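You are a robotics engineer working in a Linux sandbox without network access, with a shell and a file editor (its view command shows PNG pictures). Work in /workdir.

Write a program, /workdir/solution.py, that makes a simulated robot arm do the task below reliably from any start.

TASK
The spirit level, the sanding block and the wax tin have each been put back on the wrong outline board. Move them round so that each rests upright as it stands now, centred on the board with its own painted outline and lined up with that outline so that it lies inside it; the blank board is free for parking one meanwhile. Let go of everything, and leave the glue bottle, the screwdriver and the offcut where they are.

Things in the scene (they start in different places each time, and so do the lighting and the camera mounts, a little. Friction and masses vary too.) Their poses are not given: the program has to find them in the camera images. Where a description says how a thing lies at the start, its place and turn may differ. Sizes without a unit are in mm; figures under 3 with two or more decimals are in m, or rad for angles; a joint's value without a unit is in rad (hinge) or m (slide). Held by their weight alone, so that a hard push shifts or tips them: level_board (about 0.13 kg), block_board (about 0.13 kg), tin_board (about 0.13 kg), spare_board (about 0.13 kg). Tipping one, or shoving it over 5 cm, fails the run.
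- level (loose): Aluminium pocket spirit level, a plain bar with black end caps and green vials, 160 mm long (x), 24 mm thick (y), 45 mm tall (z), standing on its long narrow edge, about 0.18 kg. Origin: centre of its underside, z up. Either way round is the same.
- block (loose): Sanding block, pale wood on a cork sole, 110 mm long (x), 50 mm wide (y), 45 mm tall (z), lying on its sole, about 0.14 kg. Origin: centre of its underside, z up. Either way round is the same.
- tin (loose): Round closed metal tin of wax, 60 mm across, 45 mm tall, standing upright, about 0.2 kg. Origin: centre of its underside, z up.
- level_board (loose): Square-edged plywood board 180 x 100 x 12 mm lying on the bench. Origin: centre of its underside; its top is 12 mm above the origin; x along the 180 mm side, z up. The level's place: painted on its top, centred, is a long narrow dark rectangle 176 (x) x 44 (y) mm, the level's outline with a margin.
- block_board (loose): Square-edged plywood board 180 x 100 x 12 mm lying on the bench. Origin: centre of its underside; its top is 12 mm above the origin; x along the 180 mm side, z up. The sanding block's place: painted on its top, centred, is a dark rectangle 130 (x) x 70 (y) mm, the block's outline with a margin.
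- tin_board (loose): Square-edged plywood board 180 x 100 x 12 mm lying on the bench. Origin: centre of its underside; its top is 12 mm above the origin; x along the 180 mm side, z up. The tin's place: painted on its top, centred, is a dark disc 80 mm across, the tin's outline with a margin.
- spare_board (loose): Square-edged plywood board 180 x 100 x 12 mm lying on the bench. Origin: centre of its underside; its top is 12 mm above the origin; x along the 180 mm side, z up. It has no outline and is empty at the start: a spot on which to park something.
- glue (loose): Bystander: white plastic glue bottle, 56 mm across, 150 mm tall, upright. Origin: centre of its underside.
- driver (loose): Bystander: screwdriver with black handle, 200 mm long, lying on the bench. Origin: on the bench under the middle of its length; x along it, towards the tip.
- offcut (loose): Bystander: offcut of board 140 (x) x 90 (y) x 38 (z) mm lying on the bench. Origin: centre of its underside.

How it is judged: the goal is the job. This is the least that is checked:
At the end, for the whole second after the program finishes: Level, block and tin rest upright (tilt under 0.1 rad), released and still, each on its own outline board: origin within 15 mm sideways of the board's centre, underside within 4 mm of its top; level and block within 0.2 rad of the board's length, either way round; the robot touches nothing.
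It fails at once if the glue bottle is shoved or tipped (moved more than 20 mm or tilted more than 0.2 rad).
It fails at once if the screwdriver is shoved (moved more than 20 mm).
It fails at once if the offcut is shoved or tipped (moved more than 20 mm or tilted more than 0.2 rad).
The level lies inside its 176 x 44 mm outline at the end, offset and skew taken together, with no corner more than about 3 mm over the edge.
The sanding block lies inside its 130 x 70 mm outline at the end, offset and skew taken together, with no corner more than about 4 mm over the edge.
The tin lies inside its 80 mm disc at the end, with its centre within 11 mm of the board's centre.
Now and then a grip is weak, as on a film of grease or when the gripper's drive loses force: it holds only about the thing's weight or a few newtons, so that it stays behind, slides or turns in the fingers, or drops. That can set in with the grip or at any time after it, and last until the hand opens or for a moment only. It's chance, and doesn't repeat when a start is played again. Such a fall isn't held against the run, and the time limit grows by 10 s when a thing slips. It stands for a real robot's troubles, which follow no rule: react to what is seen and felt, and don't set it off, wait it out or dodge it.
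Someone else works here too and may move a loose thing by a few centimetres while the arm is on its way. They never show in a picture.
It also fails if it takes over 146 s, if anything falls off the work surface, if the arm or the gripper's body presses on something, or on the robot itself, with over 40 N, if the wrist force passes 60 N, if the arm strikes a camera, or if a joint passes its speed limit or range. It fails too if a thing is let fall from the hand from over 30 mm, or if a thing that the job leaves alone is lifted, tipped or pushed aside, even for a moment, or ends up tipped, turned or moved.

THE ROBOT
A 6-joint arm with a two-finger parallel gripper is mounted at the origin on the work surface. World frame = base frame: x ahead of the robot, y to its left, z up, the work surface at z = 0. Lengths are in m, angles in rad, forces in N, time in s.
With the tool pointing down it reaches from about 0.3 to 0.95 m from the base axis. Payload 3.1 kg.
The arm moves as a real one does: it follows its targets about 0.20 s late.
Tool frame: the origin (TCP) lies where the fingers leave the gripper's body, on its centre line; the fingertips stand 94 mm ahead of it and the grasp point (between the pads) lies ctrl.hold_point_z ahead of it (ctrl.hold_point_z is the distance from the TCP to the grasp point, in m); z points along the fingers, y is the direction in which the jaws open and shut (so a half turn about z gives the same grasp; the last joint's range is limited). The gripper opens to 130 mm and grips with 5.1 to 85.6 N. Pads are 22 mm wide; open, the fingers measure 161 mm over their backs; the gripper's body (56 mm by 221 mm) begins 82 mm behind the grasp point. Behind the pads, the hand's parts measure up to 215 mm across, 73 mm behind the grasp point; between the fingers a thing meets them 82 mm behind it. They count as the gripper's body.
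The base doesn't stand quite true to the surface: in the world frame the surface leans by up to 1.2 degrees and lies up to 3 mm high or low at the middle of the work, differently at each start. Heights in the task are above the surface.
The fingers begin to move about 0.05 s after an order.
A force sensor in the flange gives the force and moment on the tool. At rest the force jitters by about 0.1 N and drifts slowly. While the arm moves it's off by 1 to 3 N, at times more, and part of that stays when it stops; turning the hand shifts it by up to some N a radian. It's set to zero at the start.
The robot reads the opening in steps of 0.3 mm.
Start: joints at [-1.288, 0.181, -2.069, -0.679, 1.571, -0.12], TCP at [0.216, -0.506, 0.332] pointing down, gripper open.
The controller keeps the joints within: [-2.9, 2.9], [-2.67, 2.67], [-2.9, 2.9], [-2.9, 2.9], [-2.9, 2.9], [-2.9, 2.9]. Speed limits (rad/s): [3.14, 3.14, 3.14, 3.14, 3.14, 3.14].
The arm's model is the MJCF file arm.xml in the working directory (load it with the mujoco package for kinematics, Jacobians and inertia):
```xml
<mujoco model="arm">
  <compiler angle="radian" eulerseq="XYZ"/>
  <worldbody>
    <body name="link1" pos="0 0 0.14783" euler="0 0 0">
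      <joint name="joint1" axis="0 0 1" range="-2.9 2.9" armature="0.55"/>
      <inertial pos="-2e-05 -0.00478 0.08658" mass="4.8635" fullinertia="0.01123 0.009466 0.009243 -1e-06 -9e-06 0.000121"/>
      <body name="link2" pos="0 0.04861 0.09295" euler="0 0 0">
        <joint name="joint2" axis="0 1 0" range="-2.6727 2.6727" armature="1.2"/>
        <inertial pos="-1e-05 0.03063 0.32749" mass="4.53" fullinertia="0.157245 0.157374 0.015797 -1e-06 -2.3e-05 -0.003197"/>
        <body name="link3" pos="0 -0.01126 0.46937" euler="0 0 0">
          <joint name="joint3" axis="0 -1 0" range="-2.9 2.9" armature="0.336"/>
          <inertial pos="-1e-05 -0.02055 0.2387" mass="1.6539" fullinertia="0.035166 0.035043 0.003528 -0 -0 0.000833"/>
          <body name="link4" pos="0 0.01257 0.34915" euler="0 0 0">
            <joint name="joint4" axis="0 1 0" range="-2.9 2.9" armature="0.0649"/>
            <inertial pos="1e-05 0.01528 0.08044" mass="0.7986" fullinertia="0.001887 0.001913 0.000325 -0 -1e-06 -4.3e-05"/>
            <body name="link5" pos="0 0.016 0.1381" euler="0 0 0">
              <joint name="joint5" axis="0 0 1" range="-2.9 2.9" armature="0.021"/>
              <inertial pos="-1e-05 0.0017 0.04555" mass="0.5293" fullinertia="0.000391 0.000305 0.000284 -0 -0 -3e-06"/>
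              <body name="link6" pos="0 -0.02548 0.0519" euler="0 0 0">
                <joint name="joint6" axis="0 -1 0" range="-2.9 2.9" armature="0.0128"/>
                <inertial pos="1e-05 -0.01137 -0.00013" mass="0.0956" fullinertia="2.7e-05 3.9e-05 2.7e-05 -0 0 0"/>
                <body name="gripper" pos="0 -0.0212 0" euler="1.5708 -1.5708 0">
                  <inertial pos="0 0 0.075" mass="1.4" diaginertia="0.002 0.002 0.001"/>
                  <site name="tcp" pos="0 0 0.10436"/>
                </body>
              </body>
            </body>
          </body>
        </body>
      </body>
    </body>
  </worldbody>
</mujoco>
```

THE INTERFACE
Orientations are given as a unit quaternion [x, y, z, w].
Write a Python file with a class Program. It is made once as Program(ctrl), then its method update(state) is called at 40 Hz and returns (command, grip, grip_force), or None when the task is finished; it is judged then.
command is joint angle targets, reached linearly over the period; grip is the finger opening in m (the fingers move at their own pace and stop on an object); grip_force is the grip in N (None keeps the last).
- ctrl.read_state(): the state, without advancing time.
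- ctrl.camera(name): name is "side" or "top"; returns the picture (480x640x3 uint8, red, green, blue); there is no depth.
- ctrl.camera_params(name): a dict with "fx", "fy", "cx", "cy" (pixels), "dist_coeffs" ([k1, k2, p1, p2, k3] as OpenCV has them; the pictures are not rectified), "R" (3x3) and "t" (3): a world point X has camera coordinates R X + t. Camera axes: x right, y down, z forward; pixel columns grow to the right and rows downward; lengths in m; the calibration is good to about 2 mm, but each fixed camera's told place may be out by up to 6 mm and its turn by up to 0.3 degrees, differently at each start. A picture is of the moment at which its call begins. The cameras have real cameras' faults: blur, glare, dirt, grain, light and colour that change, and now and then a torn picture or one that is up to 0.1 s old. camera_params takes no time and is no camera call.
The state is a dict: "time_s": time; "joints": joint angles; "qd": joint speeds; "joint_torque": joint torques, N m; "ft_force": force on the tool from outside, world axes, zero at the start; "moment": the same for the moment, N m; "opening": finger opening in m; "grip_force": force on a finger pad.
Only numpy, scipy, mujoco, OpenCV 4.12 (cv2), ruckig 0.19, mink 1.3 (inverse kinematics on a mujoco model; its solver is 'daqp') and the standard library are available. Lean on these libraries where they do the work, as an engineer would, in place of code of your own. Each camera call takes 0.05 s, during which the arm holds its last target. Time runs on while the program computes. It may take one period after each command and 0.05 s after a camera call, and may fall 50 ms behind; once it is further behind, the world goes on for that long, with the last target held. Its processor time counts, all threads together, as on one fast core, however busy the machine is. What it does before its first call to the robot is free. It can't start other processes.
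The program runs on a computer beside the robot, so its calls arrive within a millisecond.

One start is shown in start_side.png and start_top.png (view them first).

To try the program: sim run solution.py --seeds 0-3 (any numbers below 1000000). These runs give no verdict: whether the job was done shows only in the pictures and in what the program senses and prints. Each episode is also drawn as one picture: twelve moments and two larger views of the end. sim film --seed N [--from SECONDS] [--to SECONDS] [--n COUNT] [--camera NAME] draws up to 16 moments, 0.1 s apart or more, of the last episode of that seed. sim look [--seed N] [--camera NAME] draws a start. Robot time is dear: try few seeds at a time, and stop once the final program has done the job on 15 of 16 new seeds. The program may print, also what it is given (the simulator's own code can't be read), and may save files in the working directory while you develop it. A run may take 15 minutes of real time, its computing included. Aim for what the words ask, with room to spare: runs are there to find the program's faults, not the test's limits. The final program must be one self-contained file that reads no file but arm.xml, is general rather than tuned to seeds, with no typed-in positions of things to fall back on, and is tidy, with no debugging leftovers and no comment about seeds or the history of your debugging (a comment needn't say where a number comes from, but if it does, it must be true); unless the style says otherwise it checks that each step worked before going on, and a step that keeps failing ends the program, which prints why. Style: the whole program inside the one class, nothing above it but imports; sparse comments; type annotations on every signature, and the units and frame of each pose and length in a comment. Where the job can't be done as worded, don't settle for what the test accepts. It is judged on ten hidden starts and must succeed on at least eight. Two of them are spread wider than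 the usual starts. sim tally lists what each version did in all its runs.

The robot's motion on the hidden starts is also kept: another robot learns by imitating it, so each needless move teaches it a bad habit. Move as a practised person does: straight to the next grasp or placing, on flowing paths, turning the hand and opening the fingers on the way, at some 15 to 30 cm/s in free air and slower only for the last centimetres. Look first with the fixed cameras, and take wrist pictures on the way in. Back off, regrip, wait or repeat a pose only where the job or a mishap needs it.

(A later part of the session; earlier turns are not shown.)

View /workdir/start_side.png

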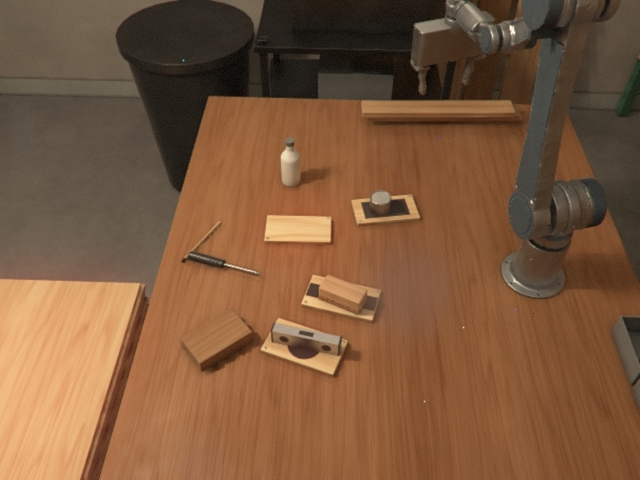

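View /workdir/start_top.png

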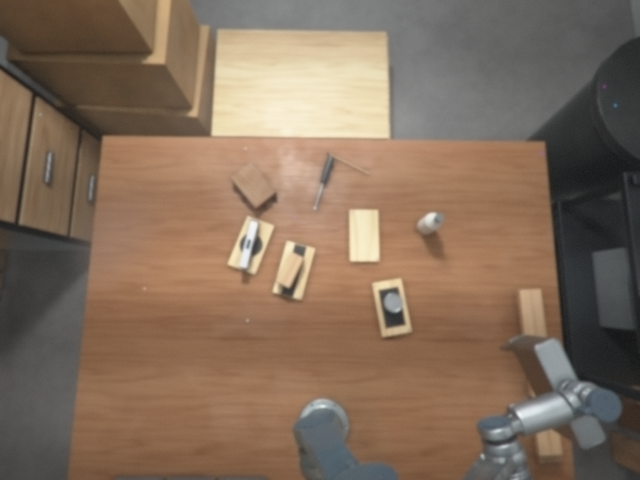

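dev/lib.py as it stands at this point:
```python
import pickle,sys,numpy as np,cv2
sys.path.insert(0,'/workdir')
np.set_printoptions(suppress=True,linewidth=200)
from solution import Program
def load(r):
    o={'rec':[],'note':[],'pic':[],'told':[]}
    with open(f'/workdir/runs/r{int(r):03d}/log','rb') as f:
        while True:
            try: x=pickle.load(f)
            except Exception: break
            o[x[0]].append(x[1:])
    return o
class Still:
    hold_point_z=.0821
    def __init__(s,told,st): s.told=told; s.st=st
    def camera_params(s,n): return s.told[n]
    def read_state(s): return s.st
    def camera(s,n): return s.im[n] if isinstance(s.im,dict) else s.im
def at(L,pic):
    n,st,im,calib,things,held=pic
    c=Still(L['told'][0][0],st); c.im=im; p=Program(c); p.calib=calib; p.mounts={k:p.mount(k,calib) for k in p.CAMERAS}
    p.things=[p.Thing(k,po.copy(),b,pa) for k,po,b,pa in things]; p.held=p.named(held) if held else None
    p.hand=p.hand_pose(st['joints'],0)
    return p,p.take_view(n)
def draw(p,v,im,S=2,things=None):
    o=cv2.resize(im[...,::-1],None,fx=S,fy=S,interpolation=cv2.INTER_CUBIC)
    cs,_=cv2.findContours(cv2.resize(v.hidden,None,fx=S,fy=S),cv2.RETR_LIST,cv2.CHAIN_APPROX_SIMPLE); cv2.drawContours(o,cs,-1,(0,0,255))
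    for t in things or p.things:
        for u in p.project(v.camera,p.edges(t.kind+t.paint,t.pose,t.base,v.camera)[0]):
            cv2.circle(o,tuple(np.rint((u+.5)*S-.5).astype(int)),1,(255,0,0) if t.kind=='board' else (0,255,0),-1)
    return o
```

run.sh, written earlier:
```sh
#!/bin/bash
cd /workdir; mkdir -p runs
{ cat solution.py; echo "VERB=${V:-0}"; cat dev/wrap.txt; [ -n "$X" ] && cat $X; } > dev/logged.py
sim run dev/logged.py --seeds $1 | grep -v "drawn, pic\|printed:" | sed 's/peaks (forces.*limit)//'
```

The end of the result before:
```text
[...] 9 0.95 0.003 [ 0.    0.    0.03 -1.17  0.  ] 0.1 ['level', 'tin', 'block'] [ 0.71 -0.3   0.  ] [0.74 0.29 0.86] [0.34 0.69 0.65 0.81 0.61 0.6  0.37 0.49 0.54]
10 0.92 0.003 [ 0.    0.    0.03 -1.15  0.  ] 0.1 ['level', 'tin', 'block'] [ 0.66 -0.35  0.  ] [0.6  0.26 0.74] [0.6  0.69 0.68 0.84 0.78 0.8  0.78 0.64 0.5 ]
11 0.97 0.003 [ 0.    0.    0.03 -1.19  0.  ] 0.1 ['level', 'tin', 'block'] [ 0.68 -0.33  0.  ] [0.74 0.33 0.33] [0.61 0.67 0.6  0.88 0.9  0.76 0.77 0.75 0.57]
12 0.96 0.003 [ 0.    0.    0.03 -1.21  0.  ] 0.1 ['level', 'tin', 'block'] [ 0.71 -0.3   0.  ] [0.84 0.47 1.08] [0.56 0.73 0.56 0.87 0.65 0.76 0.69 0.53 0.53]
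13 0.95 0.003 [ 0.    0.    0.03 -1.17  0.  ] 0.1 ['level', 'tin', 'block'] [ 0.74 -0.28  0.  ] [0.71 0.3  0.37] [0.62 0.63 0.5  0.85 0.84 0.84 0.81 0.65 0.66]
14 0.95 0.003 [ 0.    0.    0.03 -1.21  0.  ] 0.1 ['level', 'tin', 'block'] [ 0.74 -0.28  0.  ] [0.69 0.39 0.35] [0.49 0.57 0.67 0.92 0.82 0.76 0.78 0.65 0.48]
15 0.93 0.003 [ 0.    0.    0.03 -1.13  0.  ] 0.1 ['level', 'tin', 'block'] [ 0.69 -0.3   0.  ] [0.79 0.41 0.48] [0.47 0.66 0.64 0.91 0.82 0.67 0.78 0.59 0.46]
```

```bash
cd /workdir; V=1 dev/run.sh 8-11
```

```text
seed 8: ran (25.87 s, 0.92 s of it while the program computed)
  : {'wrist_N': 9.39, 'joint_speed': 0.43}
    runs/r001
      0.0 tin->spare
      8.7 block->block
      9.7 jaws tin side err -2.3 vis 0.66 q 0.56
      12.6 jaws block side err -1.2 vis 0.45 q 0.56
      15.7 level->level
      17.4 jaws block top err -2.5 vis 1.00 q 0.64
      19.1 jaws level side err -3.8 vis 0.54 q 0.67
      21.7 recover tin at [ 0.355  0.379 -1.169]
    Giving up: the tin is not to be found upright
       tin (-196.3,699.4,0.000) room -716.3 | block (-2.3,-2.7,-0.007) room 6.9 | level (-0.1,-0.3,0.000) room 7.9
seed 9: ran (32.77 s, 0.89 s of it while the program computed)
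  : {'wrist_N': 12.67, 'joint_speed': 0.59}
    runs/r003
      0.0 tin->spare
    Could not reach round the tin.
      1.6 recover tin at [0.475 0.323 0.   ]
      2.9 found [0.474 0.323 0.   ] 0.012
      2.9 tin->spare
    The level board has moved.
        at 2.9, hand [ 0.228 -0.448  0.228 -1.172  0.01 ]
    The level board has moved.
        at 8.3, hand [ 0.466  0.255  0.071 -1.169 -0.   ]
      10.2 block->block
      12.1 jaws tin side err 3.0 vis 1.00 q 0.39
      13.2 jaws block side err 2.7 vis 0.47 q 0.59
      17.5 level->level
      18.9 jaws block side err 2.0 vis 1.00 q 0.53
      21.0 jaws level side err -2.3 vis 0.39 q 0.65
      24.1 tin->tin
      25.1 jaws level side err -1.8 vis 0.67 q 0.47
      30.9 jaws tin side err -1.9 vis 1.00 q 0.41
    Done: each item is seen inside its own outline.
       tin (2.8,1.5,0.000) room 6.8 | block (0.4,2.2,-0.011) room 7.2 | level (1.0,-2.6,-0.003) room 6.9
seed 10: ran (28.37 s, 0.89 s of it while the program computed)
  : {'wrist_N': 11.86, 'joint_speed': 0.31}
    runs/r000
      0.0 tin->spare
      7.1 block->block
      8.1 jaws tin side err 0.1 vis 0.82 q 0.61
      10.2 jaws block side err 5.8 vis 0.46 q 0.57
      12.7 level->level
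      14.5 jaws block side err -0.3 vis 0.69 q 0.55
      15.9 jaws level side err -1.9 vis 0.51 q 0.67
      18.8 tin->tin
      20.7 jaws level side err -0.4 vis 1.00 q 0.69
      26.5 jaws tin side err -0.7 vis 0.86 q 0.45
    Done: each item is seen inside its own outline.
       tin (-0.1,0.2,0.000) room 9.8 | block (4.7,1.1,-0.008) room 5.1 | level (6.1,-0.2,0.001) room 1.9
seed 11: ran (32.06 s, 0.93 s of it while the program computed)
  : {'wrist_N': 10.63, 'joint_speed': 0.36}
    runs/r002
      0.0 tin->spare
      9.9 block->block
      10.8 jaws tin side err 0.6 vis 0.80 q 0.55
      12.9 jaws block side err -3.1 vis 0.45 q 0.41
      16.7 level->level
      18.0 jaws block side err -0.5 vis 0.92 q 0.54
      19.1 jaws level side err -1.0 vis 0.58 q 0.65
      22.3 tin->tin
      23.6 jaws level side err 0.1 vis 0.95 q 0.61
      29.7 jaws tin side err -1.9 vis 0.86 q 0.53
    Done: each item is seen inside its own outline.
       tin (-0.8,-0.5,0.000) room 9.0 | block (-1.2,-0.6,0.019) room 8.3 | level (2.9,0.9,-0.004) room 5.1
4 run
```

```bash
cd /workdir; cat > dev/show.py <<'E'
from lib import *
# show.py run thing t0 t1 : crops around thing
r,name,t0,t1=sys.argv[1],sys.argv[2],float(sys.argv[3]),float(sys.argv[4])
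L=load(r);T=[]
P=[p for p in L['pic'] if t0<=p[1]['time_s']<=t1]
if len(P)>12: P=[P[int(i)] for i in np.linspace(0,len(P)-1,12)]
for pic in P:
    p,v=at(L,pic);t=next(t for t in p.things if t.kind+t.paint==name)
    u=p.project(v.camera,np.r_[t.pose[:2],.03]);S=4;H=int(sys.argv[5]) if len(sys.argv)>5 else 56
    o=draw(p,v,pic[2],S,[t]);c=cv2.getRectSubPix(o,(2*H*S,2*H*S),tuple(map(float,u*S)));c=cv2.resize(c,(448,448),interpolation=cv2.INTER_AREA)
    f=p.fit(v,t,t.pose)
    cv2.putText(c,f"{pic[1]['time_s']:.1f} v{f.visible:.2f} q{f.quality:.2f} {np.round((f.pose-t.pose)*1e3,1)}",(5,18),0,.55,(0,255,255));T.append(c)
while len(T)%4:T.append(T[0]*0)
cv2.imwrite('/workdir/pics/s.png',np.vstack([np.hstack(T[i:i+4]) for i in range(0,len(T),4)]))
E
python dev/show.py 1 tin 9 26; cp pics/s.png pics/s1.png; python dev/show.py 3 boardlevel 0 9;cp pics/s.png pics/s2.png;  python dev/show.py 3 tin 0 13
```

View /workdir/pics/s1.png

View /workdir/pics/s2.png

View /workdir/pics/s.png

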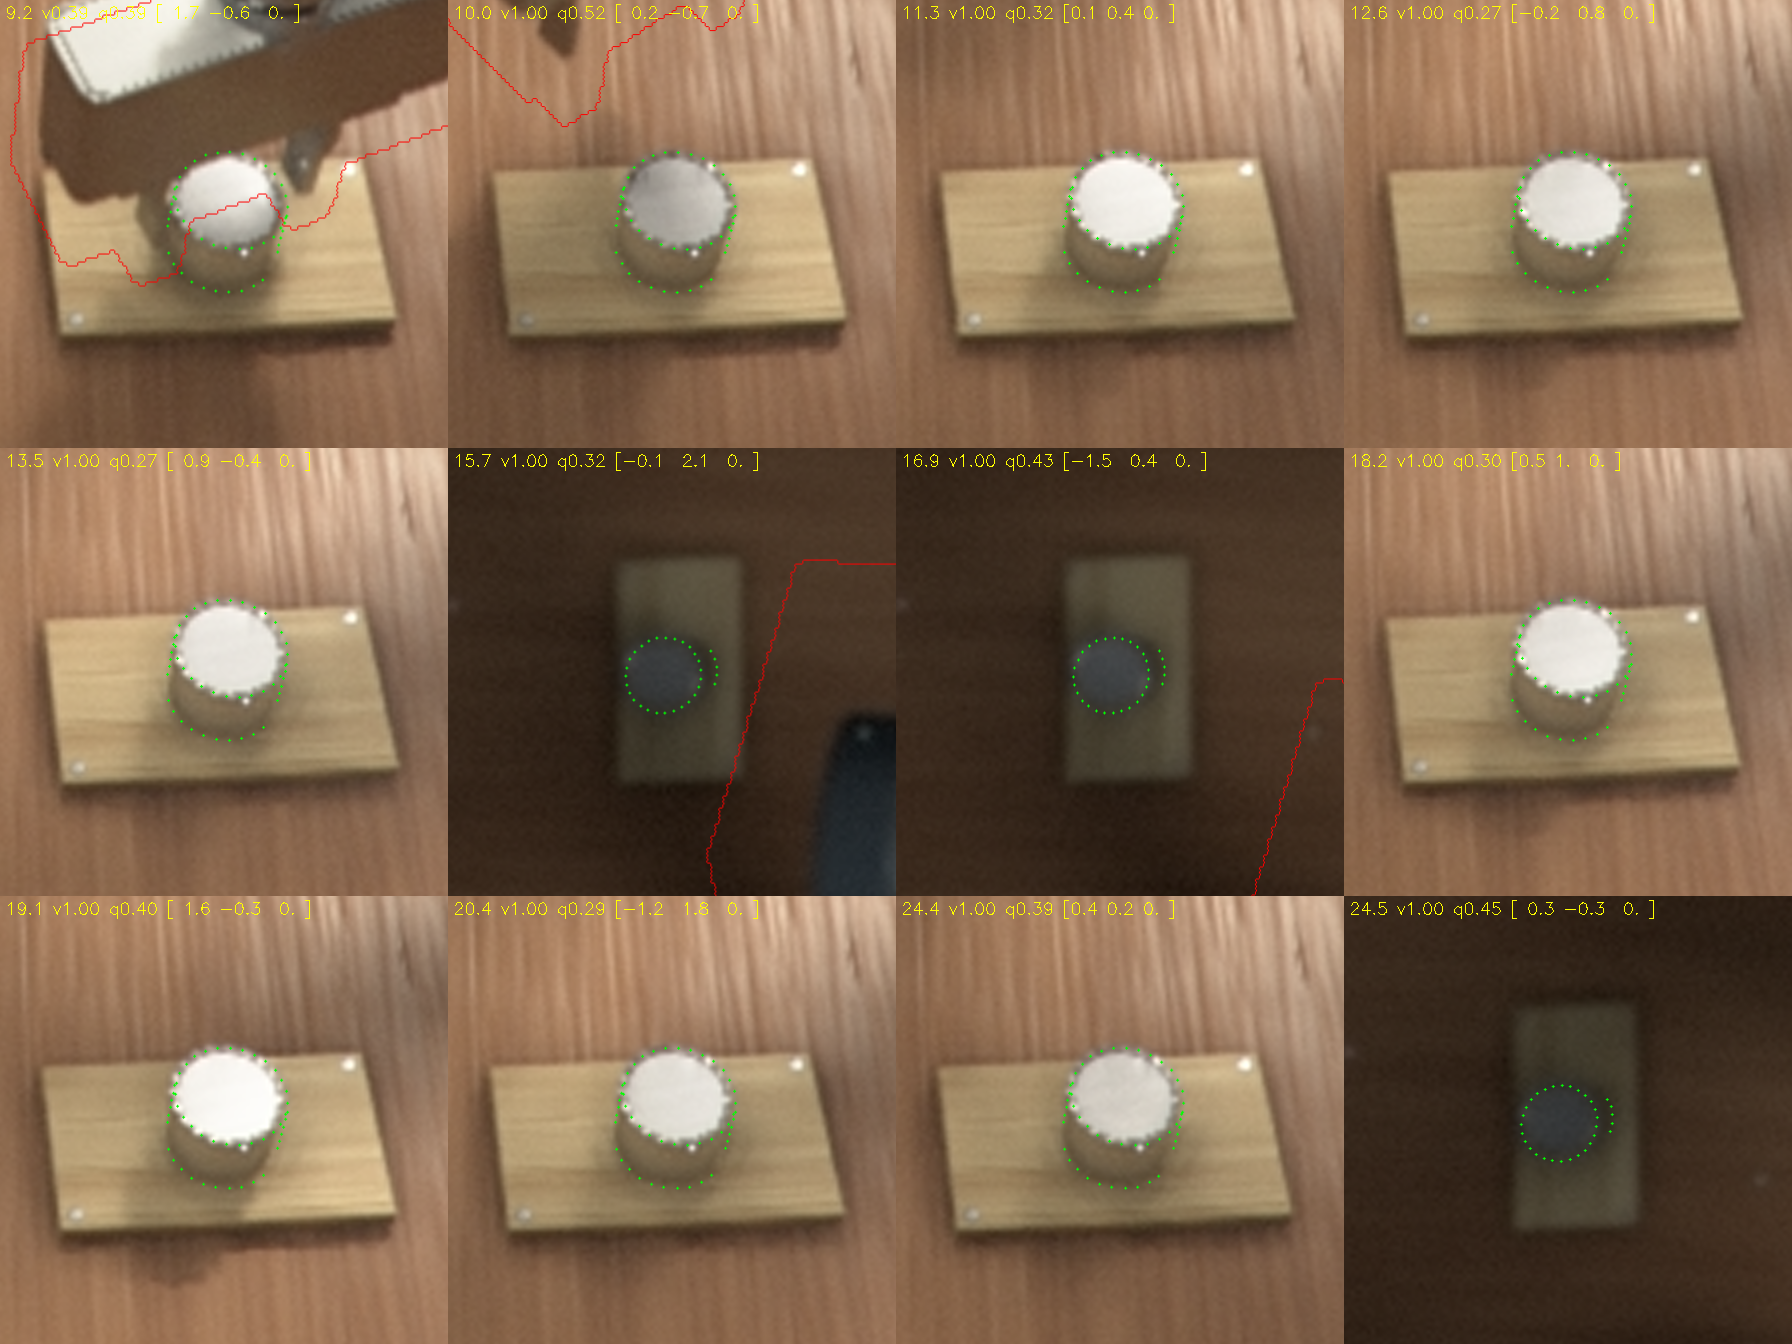

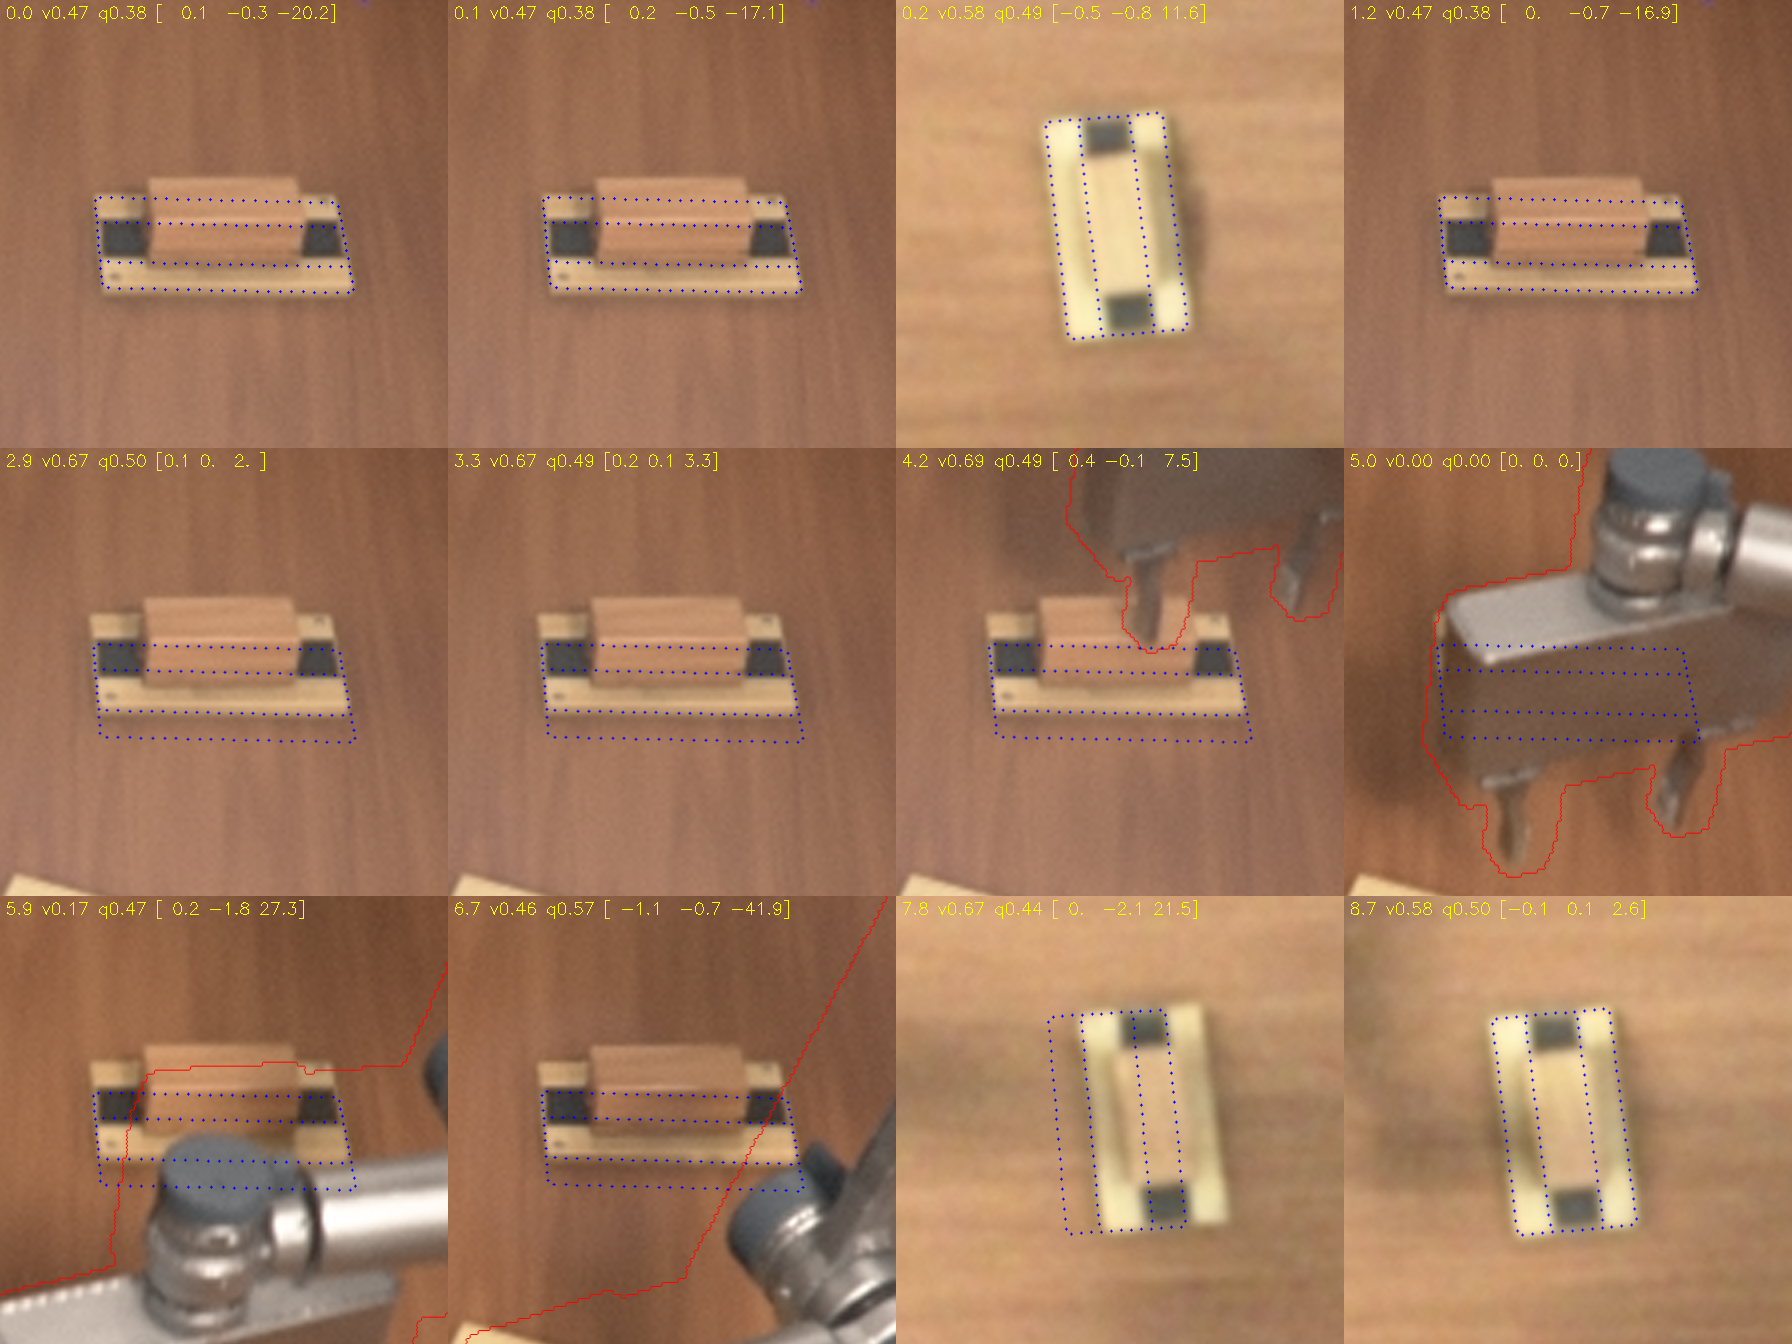

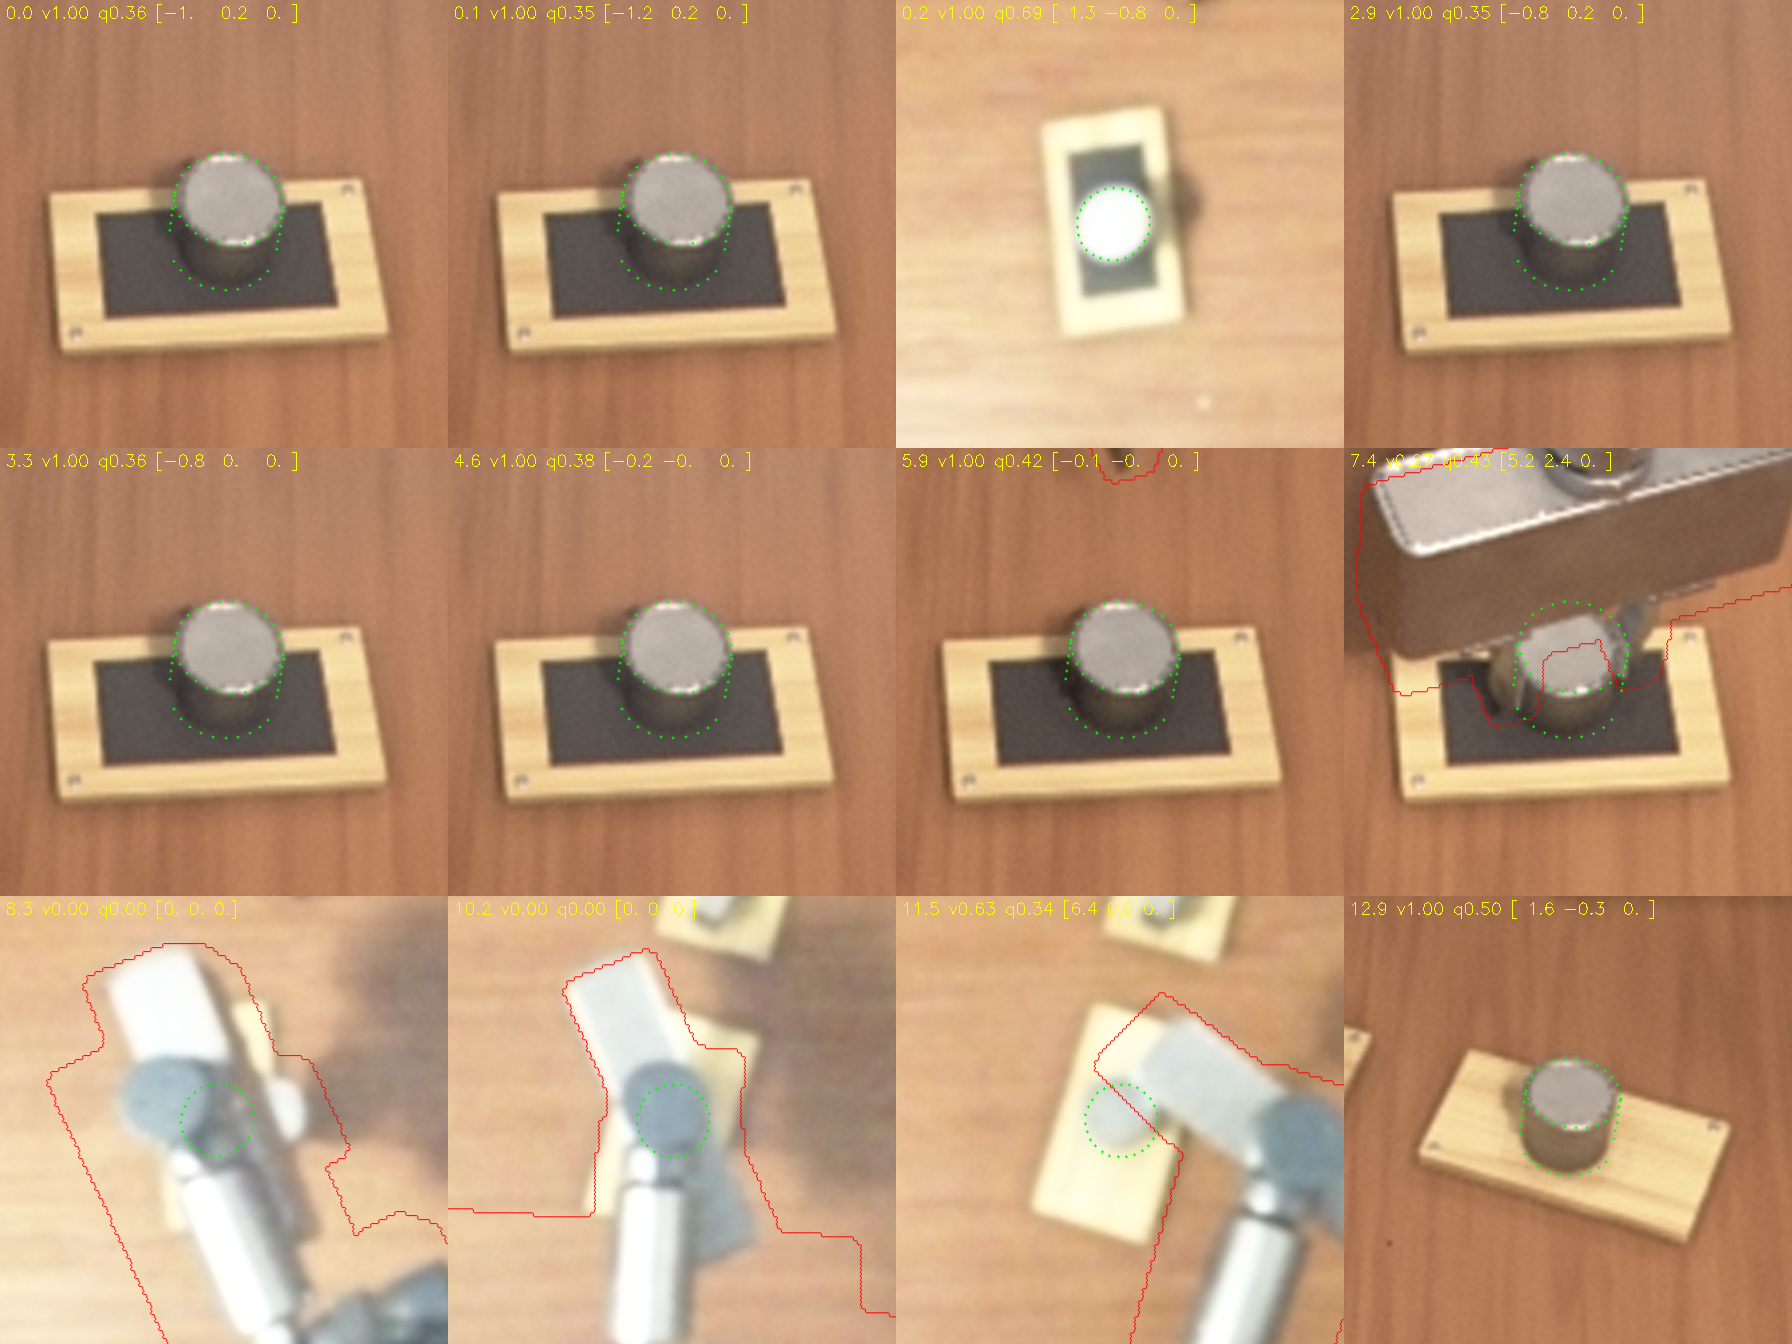

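```bash
cd /workdir; python dev/show.py 0 level 13.5 22; cp pics/s.png pics/s1.png; python dev/show.py 0 block 7 15; cat > dev/tr.py <<'E'
from lib import *
L=load(sys.argv[1]);a,b=map(float,sys.argv[2:4]);st=int(sys.argv[4])
for s,aim,hand,goal,op,held,cpu in [r for r in L['rec'] if a<=r[0]['time_s']<=b][::st]:
    print(f"{s['time_s']:.2f} {held:5s}",(aim*1e3).round(0)[:4],(hand*1e3).round(1),(goal*1e3).round(0)[:3],s['ft_force'].round(1),round(op*1e3),round(s['opening']*1e3,1),round(s['grip_force'],1),round(cpu*1e3))
E
python dev/tr.py 0 14.4 19.6 3
```

View /workdir/pics/s1.png

View /workdir/pics/s.png

```text
14.42       [434. 209.  87.  78.] [456.2 141.4  86.4 108.    2.4] [408. 260.  87.] [-1.2 -2.4 -0.3] 64 64.0 0.0 16
14.54       [428. 226.  87.  69.] [446.3 170.6  86.4  92.8   1.8] [408. 260.  87.] [-0.3 -2.7  0.1] 64 64.0 0.0 6
14.62       [422. 241.  87.  60.] [440.5 187.2  86.5  80.6   1. ] [408. 260.  87.] [ 1.3 -2.7 -1.7] 64 64.0 0.0 7
14.69       [416. 251.  86.  50.] [433.8 207.4  86.8  73.1   1.2] [408. 260.  38.] [ 0.4 -0.6 -0.2] 64 64.0 0.0 1
14.77       [411. 257.  83.  41.] [427.4 223.9  87.2  65.6   0.7] [408. 260.  38.] [ 1.  -1.2 -1.2] 64 64.0 0.0 1
14.84       [408. 260.  75.  31.] [421.3 237.2  86.9  56.    0.3] [408. 260.  38.] [ 1.1 -0.9  0.2] 64 64.0 0.0 16
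14.97       [408. 260.  69.  30.] [413.8 251.6  83.6  42.2   0.7] [408. 260.  38.] [ 0.1 -0.6  0.4] 64 64.0 0.0 6
15.04       [408. 260.  64.  30.] [411.6 256.3  79.9  37.2  -0.9] [408. 260.  38.] [ 0.8 -1.4  0.2] 64 64.0 0.0 7
15.12       [408. 260.  59.  30.] [409.9 258.5  74.8  33.7  -0.5] [408. 260.  38.] [ 1.5 -1.8  0.1] 64 64.0 0.0 1
15.19       [408. 260.  54.  30.] [409.  259.5  69.3  31.4  -0. ] [408. 260.  38.] [ 0.1 -1.1  0.3] 64 64.0 0.0 1
15.27       [408. 260.  45.  29.] [408.4 260.   63.9  30.3   0.2] [408. 260.  38.] [ 0.2 -1.1  0. ] 64 64.0 0.0 15
15.39       [408. 260.  40.  29.] [408.1 260.2  55.6  29.4   0.2] [408. 260.  38.] [ 0.6 -1.7  0.8] 64 64.0 0.0 6
15.47       [408. 260.  38.  29.] [408.  260.2  50.3  29.    0.3] [408. 260.  38.] [ 0.2 -1.5  0.7] 64 64.0 0.0 8
15.54       [408. 260.  38.  29.] [407.7 260.1  45.4  28.6   0.8] [408. 260.  38.] [ 0.4 -2.3  0.1] 64 64.0 0.0 1
15.62       [408. 260.  38.  29.] [407.6 260.1  42.   28.5   1. ] [408. 260.  38.] [ 0.2 -2.1  0. ] 0 64.0 0.0 1
15.69       [408. 260.  38.  29.] [407.6 260.1  40.1  28.5   0.7] [408. 260.  38.] [-0.  -1.6 -0.3] 0 57.5 0.0 1
15.77       [408. 260.  38.  29.] [407.6 260.2  39.2  28.6   0.2] [408. 260.  38.] [ 0.9 -2.   0.4] 0 38.6 0.0 1
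15.84       [408. 260.  38.  29.] [407.9 260.1  38.8  29.7  -1. ] [408. 260.  38.] [-0.5 -2.7  2.3] 0 24.0 24.9 1
15.97 level [408. 260.  40.  29.] [408.  260.3  38.6  29.6  -2. ] [408. 260.  82.] [-1.4 -3.5  6.2] 0 24.0 24.9 1
16.04 level [408. 260.  46.  29.] [408.  260.3  38.6  29.6  -2. ] [408. 260.  82.] [-1.3 -3.7  6. ] 0 24.0 24.9 1
16.12 level [408. 260.  56.  29.] [407.2 260.   38.9  29.4   1.1] [408. 260.  82.] [-0.1 -2.5 -2.9] 0 24.0 24.9 2
16.19 level [408. 260.  66.  29.] [406.  259.5  42.   29.2   4.2] [587.  83.  82.] [ 0.8 -2.4 -3.1] 0 24.0 24.9 1
16.27 level [409. 259.  76.  26.] [405.6 259.3  48.5  29.2   5.1] [587.  83.  82.] [ 0.2 -2.3 -2.4] 0 24.0 24.9 1
16.39 level [419. 249.  82.   7.] [406.4 259.6  62.1  29.    3.1] [587.  83.  82.] [ 0.3 -0.1 -1.4] 0 24.0 24.9 6
16.47 level [431. 237.  82. -11.] [408.5 257.5  69.   25.    3.1] [587.  83.  82.] [-0.6 -0.6 -1.2] 0 24.0 24.9 1
16.54 level [444. 224.  82. -30.] [413.8 252.6  74.2  16.2   2.5] [587.  83.  82.] [-1.5 -0.4 -0.6] 0 24.0 24.9 2
16.62 level [459. 210.  82. -49.] [422.4 244.6  77.3   2.7   2.3] [587.  83.  82.] [-1.  -0.3 -0.7] 0 24.0 24.9 1
16.69 level [483. 186.  82. -81.] [433.4 234.2  79.  -13.4   2.2] [587.  83.  82.] [-0.4 -0.2  0.1] 0 24.0 24.9 18
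16.82 level [ 497.  172.   82. -100.] [453.7 214.9  81.6 -41.5  -0.4] [587.  83.  82.] [-0.1 -0.3 -1.1] 0 24.0 24.9 6
16.89 level [ 512.  158.   82. -119.] [467.5 201.7  82.1 -59.7  -0.5] [587.  83.  82.] [-0.3 -1.7 -1.7] 0 24.0 24.9 6
16.97 level [ 526.  143.   82. -138.] [482.2 187.6  82.4 -79.1  -0.8] [587.  83.  72.] [-0.4 -2.2 -1.8] 0 24.0 24.9 2
17.04 level [ 540.  129.   81. -157.] [496.8 173.3  82.5 -98.4  -0.8] [587.  83.  72.] [-0.5 -0.7 -2.1] 0 24.0 24.9 1
17.12 level [ 564.  106.   76. -188.] [ 511.4  159.    82.4 -117.6   -0.9] [587.  83.  72.] [-0.6 -0.8 -1.6] 0 24.0 24.9 16
17.24 level [ 575.   95.   73. -208.] [ 534.3  135.6   81.  -149.    -1.6] [587.  83.  39.] [-0.8 -1.7  0.2] 0 24.0 24.9 6
17.32 level [ 582.   88.   70. -226.] [ 547.9  122.9   78.7 -166.7   -1.5] [587.  83.  39.] [-0.4 -0.8 -1.3] 0 24.0 24.9 6
17.39 level [ 586.   84.   64. -240.] [ 560.6  109.2   75.9 -187.2   -2.5] [587.  83.  39.] [ 1.  -2.1 -0.8] 0 24.0 24.9 1
17.47 level [ 587.   83.   56. -243.] [ 570.9   96.9   72.7 -208.7   -3.5] [587.  83.  39.] [ 1.7 -7.2 -0.8] 0 24.0 24.9 1
17.54 level [ 587.   83.   43. -244.] [ 577.3   90.6   67.5 -222.2   -0.9] [587.  83.  27.] [ 0.3 -1.5 -0.7] 0 24.0 24.9 16
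17.67 level [ 587.   83.   40. -244.] [ 582.6   85.4   56.7 -235.4    1. ] [587.  83.  27.] [-0.3 -1.8 -0.8] 0 24.0 24.9 1
17.74 level [ 587.   83.   41. -244.] [ 584.3   84.3   50.2 -239.     1. ] [587.  83.  27.] [ 0.3 -2.3 -1.5] 0 24.0 24.9 1
17.82 level [ 587.   83.   44. -244.] [ 584.8   83.8   45.3 -240.8    1.8] [587.  83.  27.] [ 0.4 -1.4 -2.1] 0 24.0 24.9 1
17.89 level [ 587.   83.   46. -244.] [ 585.3   83.8   43.4 -241.7    1.6] [587.  83.  27.] [ 0.1 -1.7 -2.2] 0 24.0 24.9 1
17.97 level [ 587.   83.   46. -244.] [ 586.    84.2   43.8 -241.9    0.6] [587.  83.  27.] [-0.1 -2.1 -0.6] 0 24.0 24.9 2
18.04 level [ 587.   83.   45. -244.] [ 586.2   84.8   43.9 -241.     0.1] [587.  83.  27.] [-0.1 -2.  -1.3] 0 24.0 24.9 1
18.12 level [ 587.   83.   43. -244.] [ 586.3   86.1   44.2 -240.1    0.4] [587.  83.  27.] [-0.8  3.1 -1.7] 0 24.0 24.9 1
18.19 level [ 587.   83.   42. -244.] [ 586.4   84.6   44.2 -240.9   -0.9] [587.  83.  27.] [ 0.1 -2.2 -1.3] 0 24.0 24.9 1
18.27 level [ 587.   83.   40. -244.] [ 586.5   84.2   44.2 -241.7   -1. ] [587.  83.  27.] [-0.2 -1.5 -1.4] 0 24.0 24.9 1
18.34 level [ 587.   83.   39. -244.] [ 586.9   84.4   43.7 -242.3   -1.8] [587.  83.  27.] [ 0.  -1.4 -1. ] 0 24.0 24.9 1
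18.42 level [ 587.   83.   37. -244.] [ 587.2   84.1   42.5 -242.8   -2.3] [587.  83.  27.] [-0.  -1.2 -0.9] 0 24.0 24.9 1
18.49 level [ 587.   83.   36. -244.] [ 587.4   83.7   41.  -243.1   -2.6] [587.  83.  27.] [-0.1 -1.7 -1.5] 0 24.0 24.9 1
18.57 level [ 587.   83.   34. -244.] [ 587.6   83.5   39.4 -243.4   -2.8] [587.  83.  27.] [-0.6 -1.7 -1.7] 0 24.0 24.9 1
18.64 level [ 587.   83.   33. -244.] [ 588.    83.3   38.3 -243.3   -4.2] [587.  83.  27.] [-2.1 -2.   2.7] 0 24.0 24.9 1
18.72       [ 587.   83.   38. -244.] [ 589.    83.4   38.2 -242.3   -8. ] [587.  83.  38.] [-3.6 -1.7 13.5] 40 24.0 24.9 1
18.84       [ 587.   83.   39. -244.] [ 588.3   83.2   37.3 -242.6   -5.6] [587.  83.  87.] [-0.7 -1.7 -0.3] 40 38.1 0.0 2
18.92       [ 587.   83.   44. -244.] [ 587.6   83.2   36.9 -242.9   -2.6] [587.  83.  87.] [-0.7 -1.6  0.1] 40 39.7 0.0 8
18.99       [ 587.   83.   53. -244.] [ 587.1   83.1   37.9 -243.1   -1. ] [587.  83.  87.] [-0.1 -1.5 -0.7] 40 40.0 0.0 6
19.07       [ 587.   83.   64. -244.] [ 586.5   83.1   41.2 -243.2    0.3] [587.  83.  87.] [-0.1 -1.  -0.5] 40 40.0 0.0 1
19.14       [ 587.   83.   75. -244.] [ 585.5   83.1   47.1 -243.3    1.8] [ 593. -242.   87.] [-0.2 -0.9 -1.6] 40 40.0 0.0 1
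19.27       [ 587.   80.   86. -249.] [ 585.4   83.1   61.6 -243.4    1. ] [ 593. -242.   87.] [ 0.5 -0.9  1.4] 40 40.0 0.0 1
19.34       [ 587.   74.   87. -260.] [ 585.6   82.7   69.8 -244.     0.6] [ 593. -242.   87.] [-0.7 -0.9 -0.1] 40 40.0 0.0 8
19.42       [ 587.   64.   87. -278.] [ 586.2   81.    77.1 -247.3   -1. ] [ 593. -242.   87.] [-0.1 -0.8  0.8] 100 40.0 0.0 7
19.49       [ 587.   50.   87. -303.] [ 586.6   76.8   81.7 -255.    -1.5] [ 593. -242.   87.] [ 0.2 -0.4  1.1] 100 52.1 0.0 1
19.57       [ 588.   33.   87. -335.] [ 587.    69.5   84.3 -268.3   -1.4] [ 593. -242.   87.] [ 0.1 -0.5 -0.1] 100 72.6 0.0 1
```

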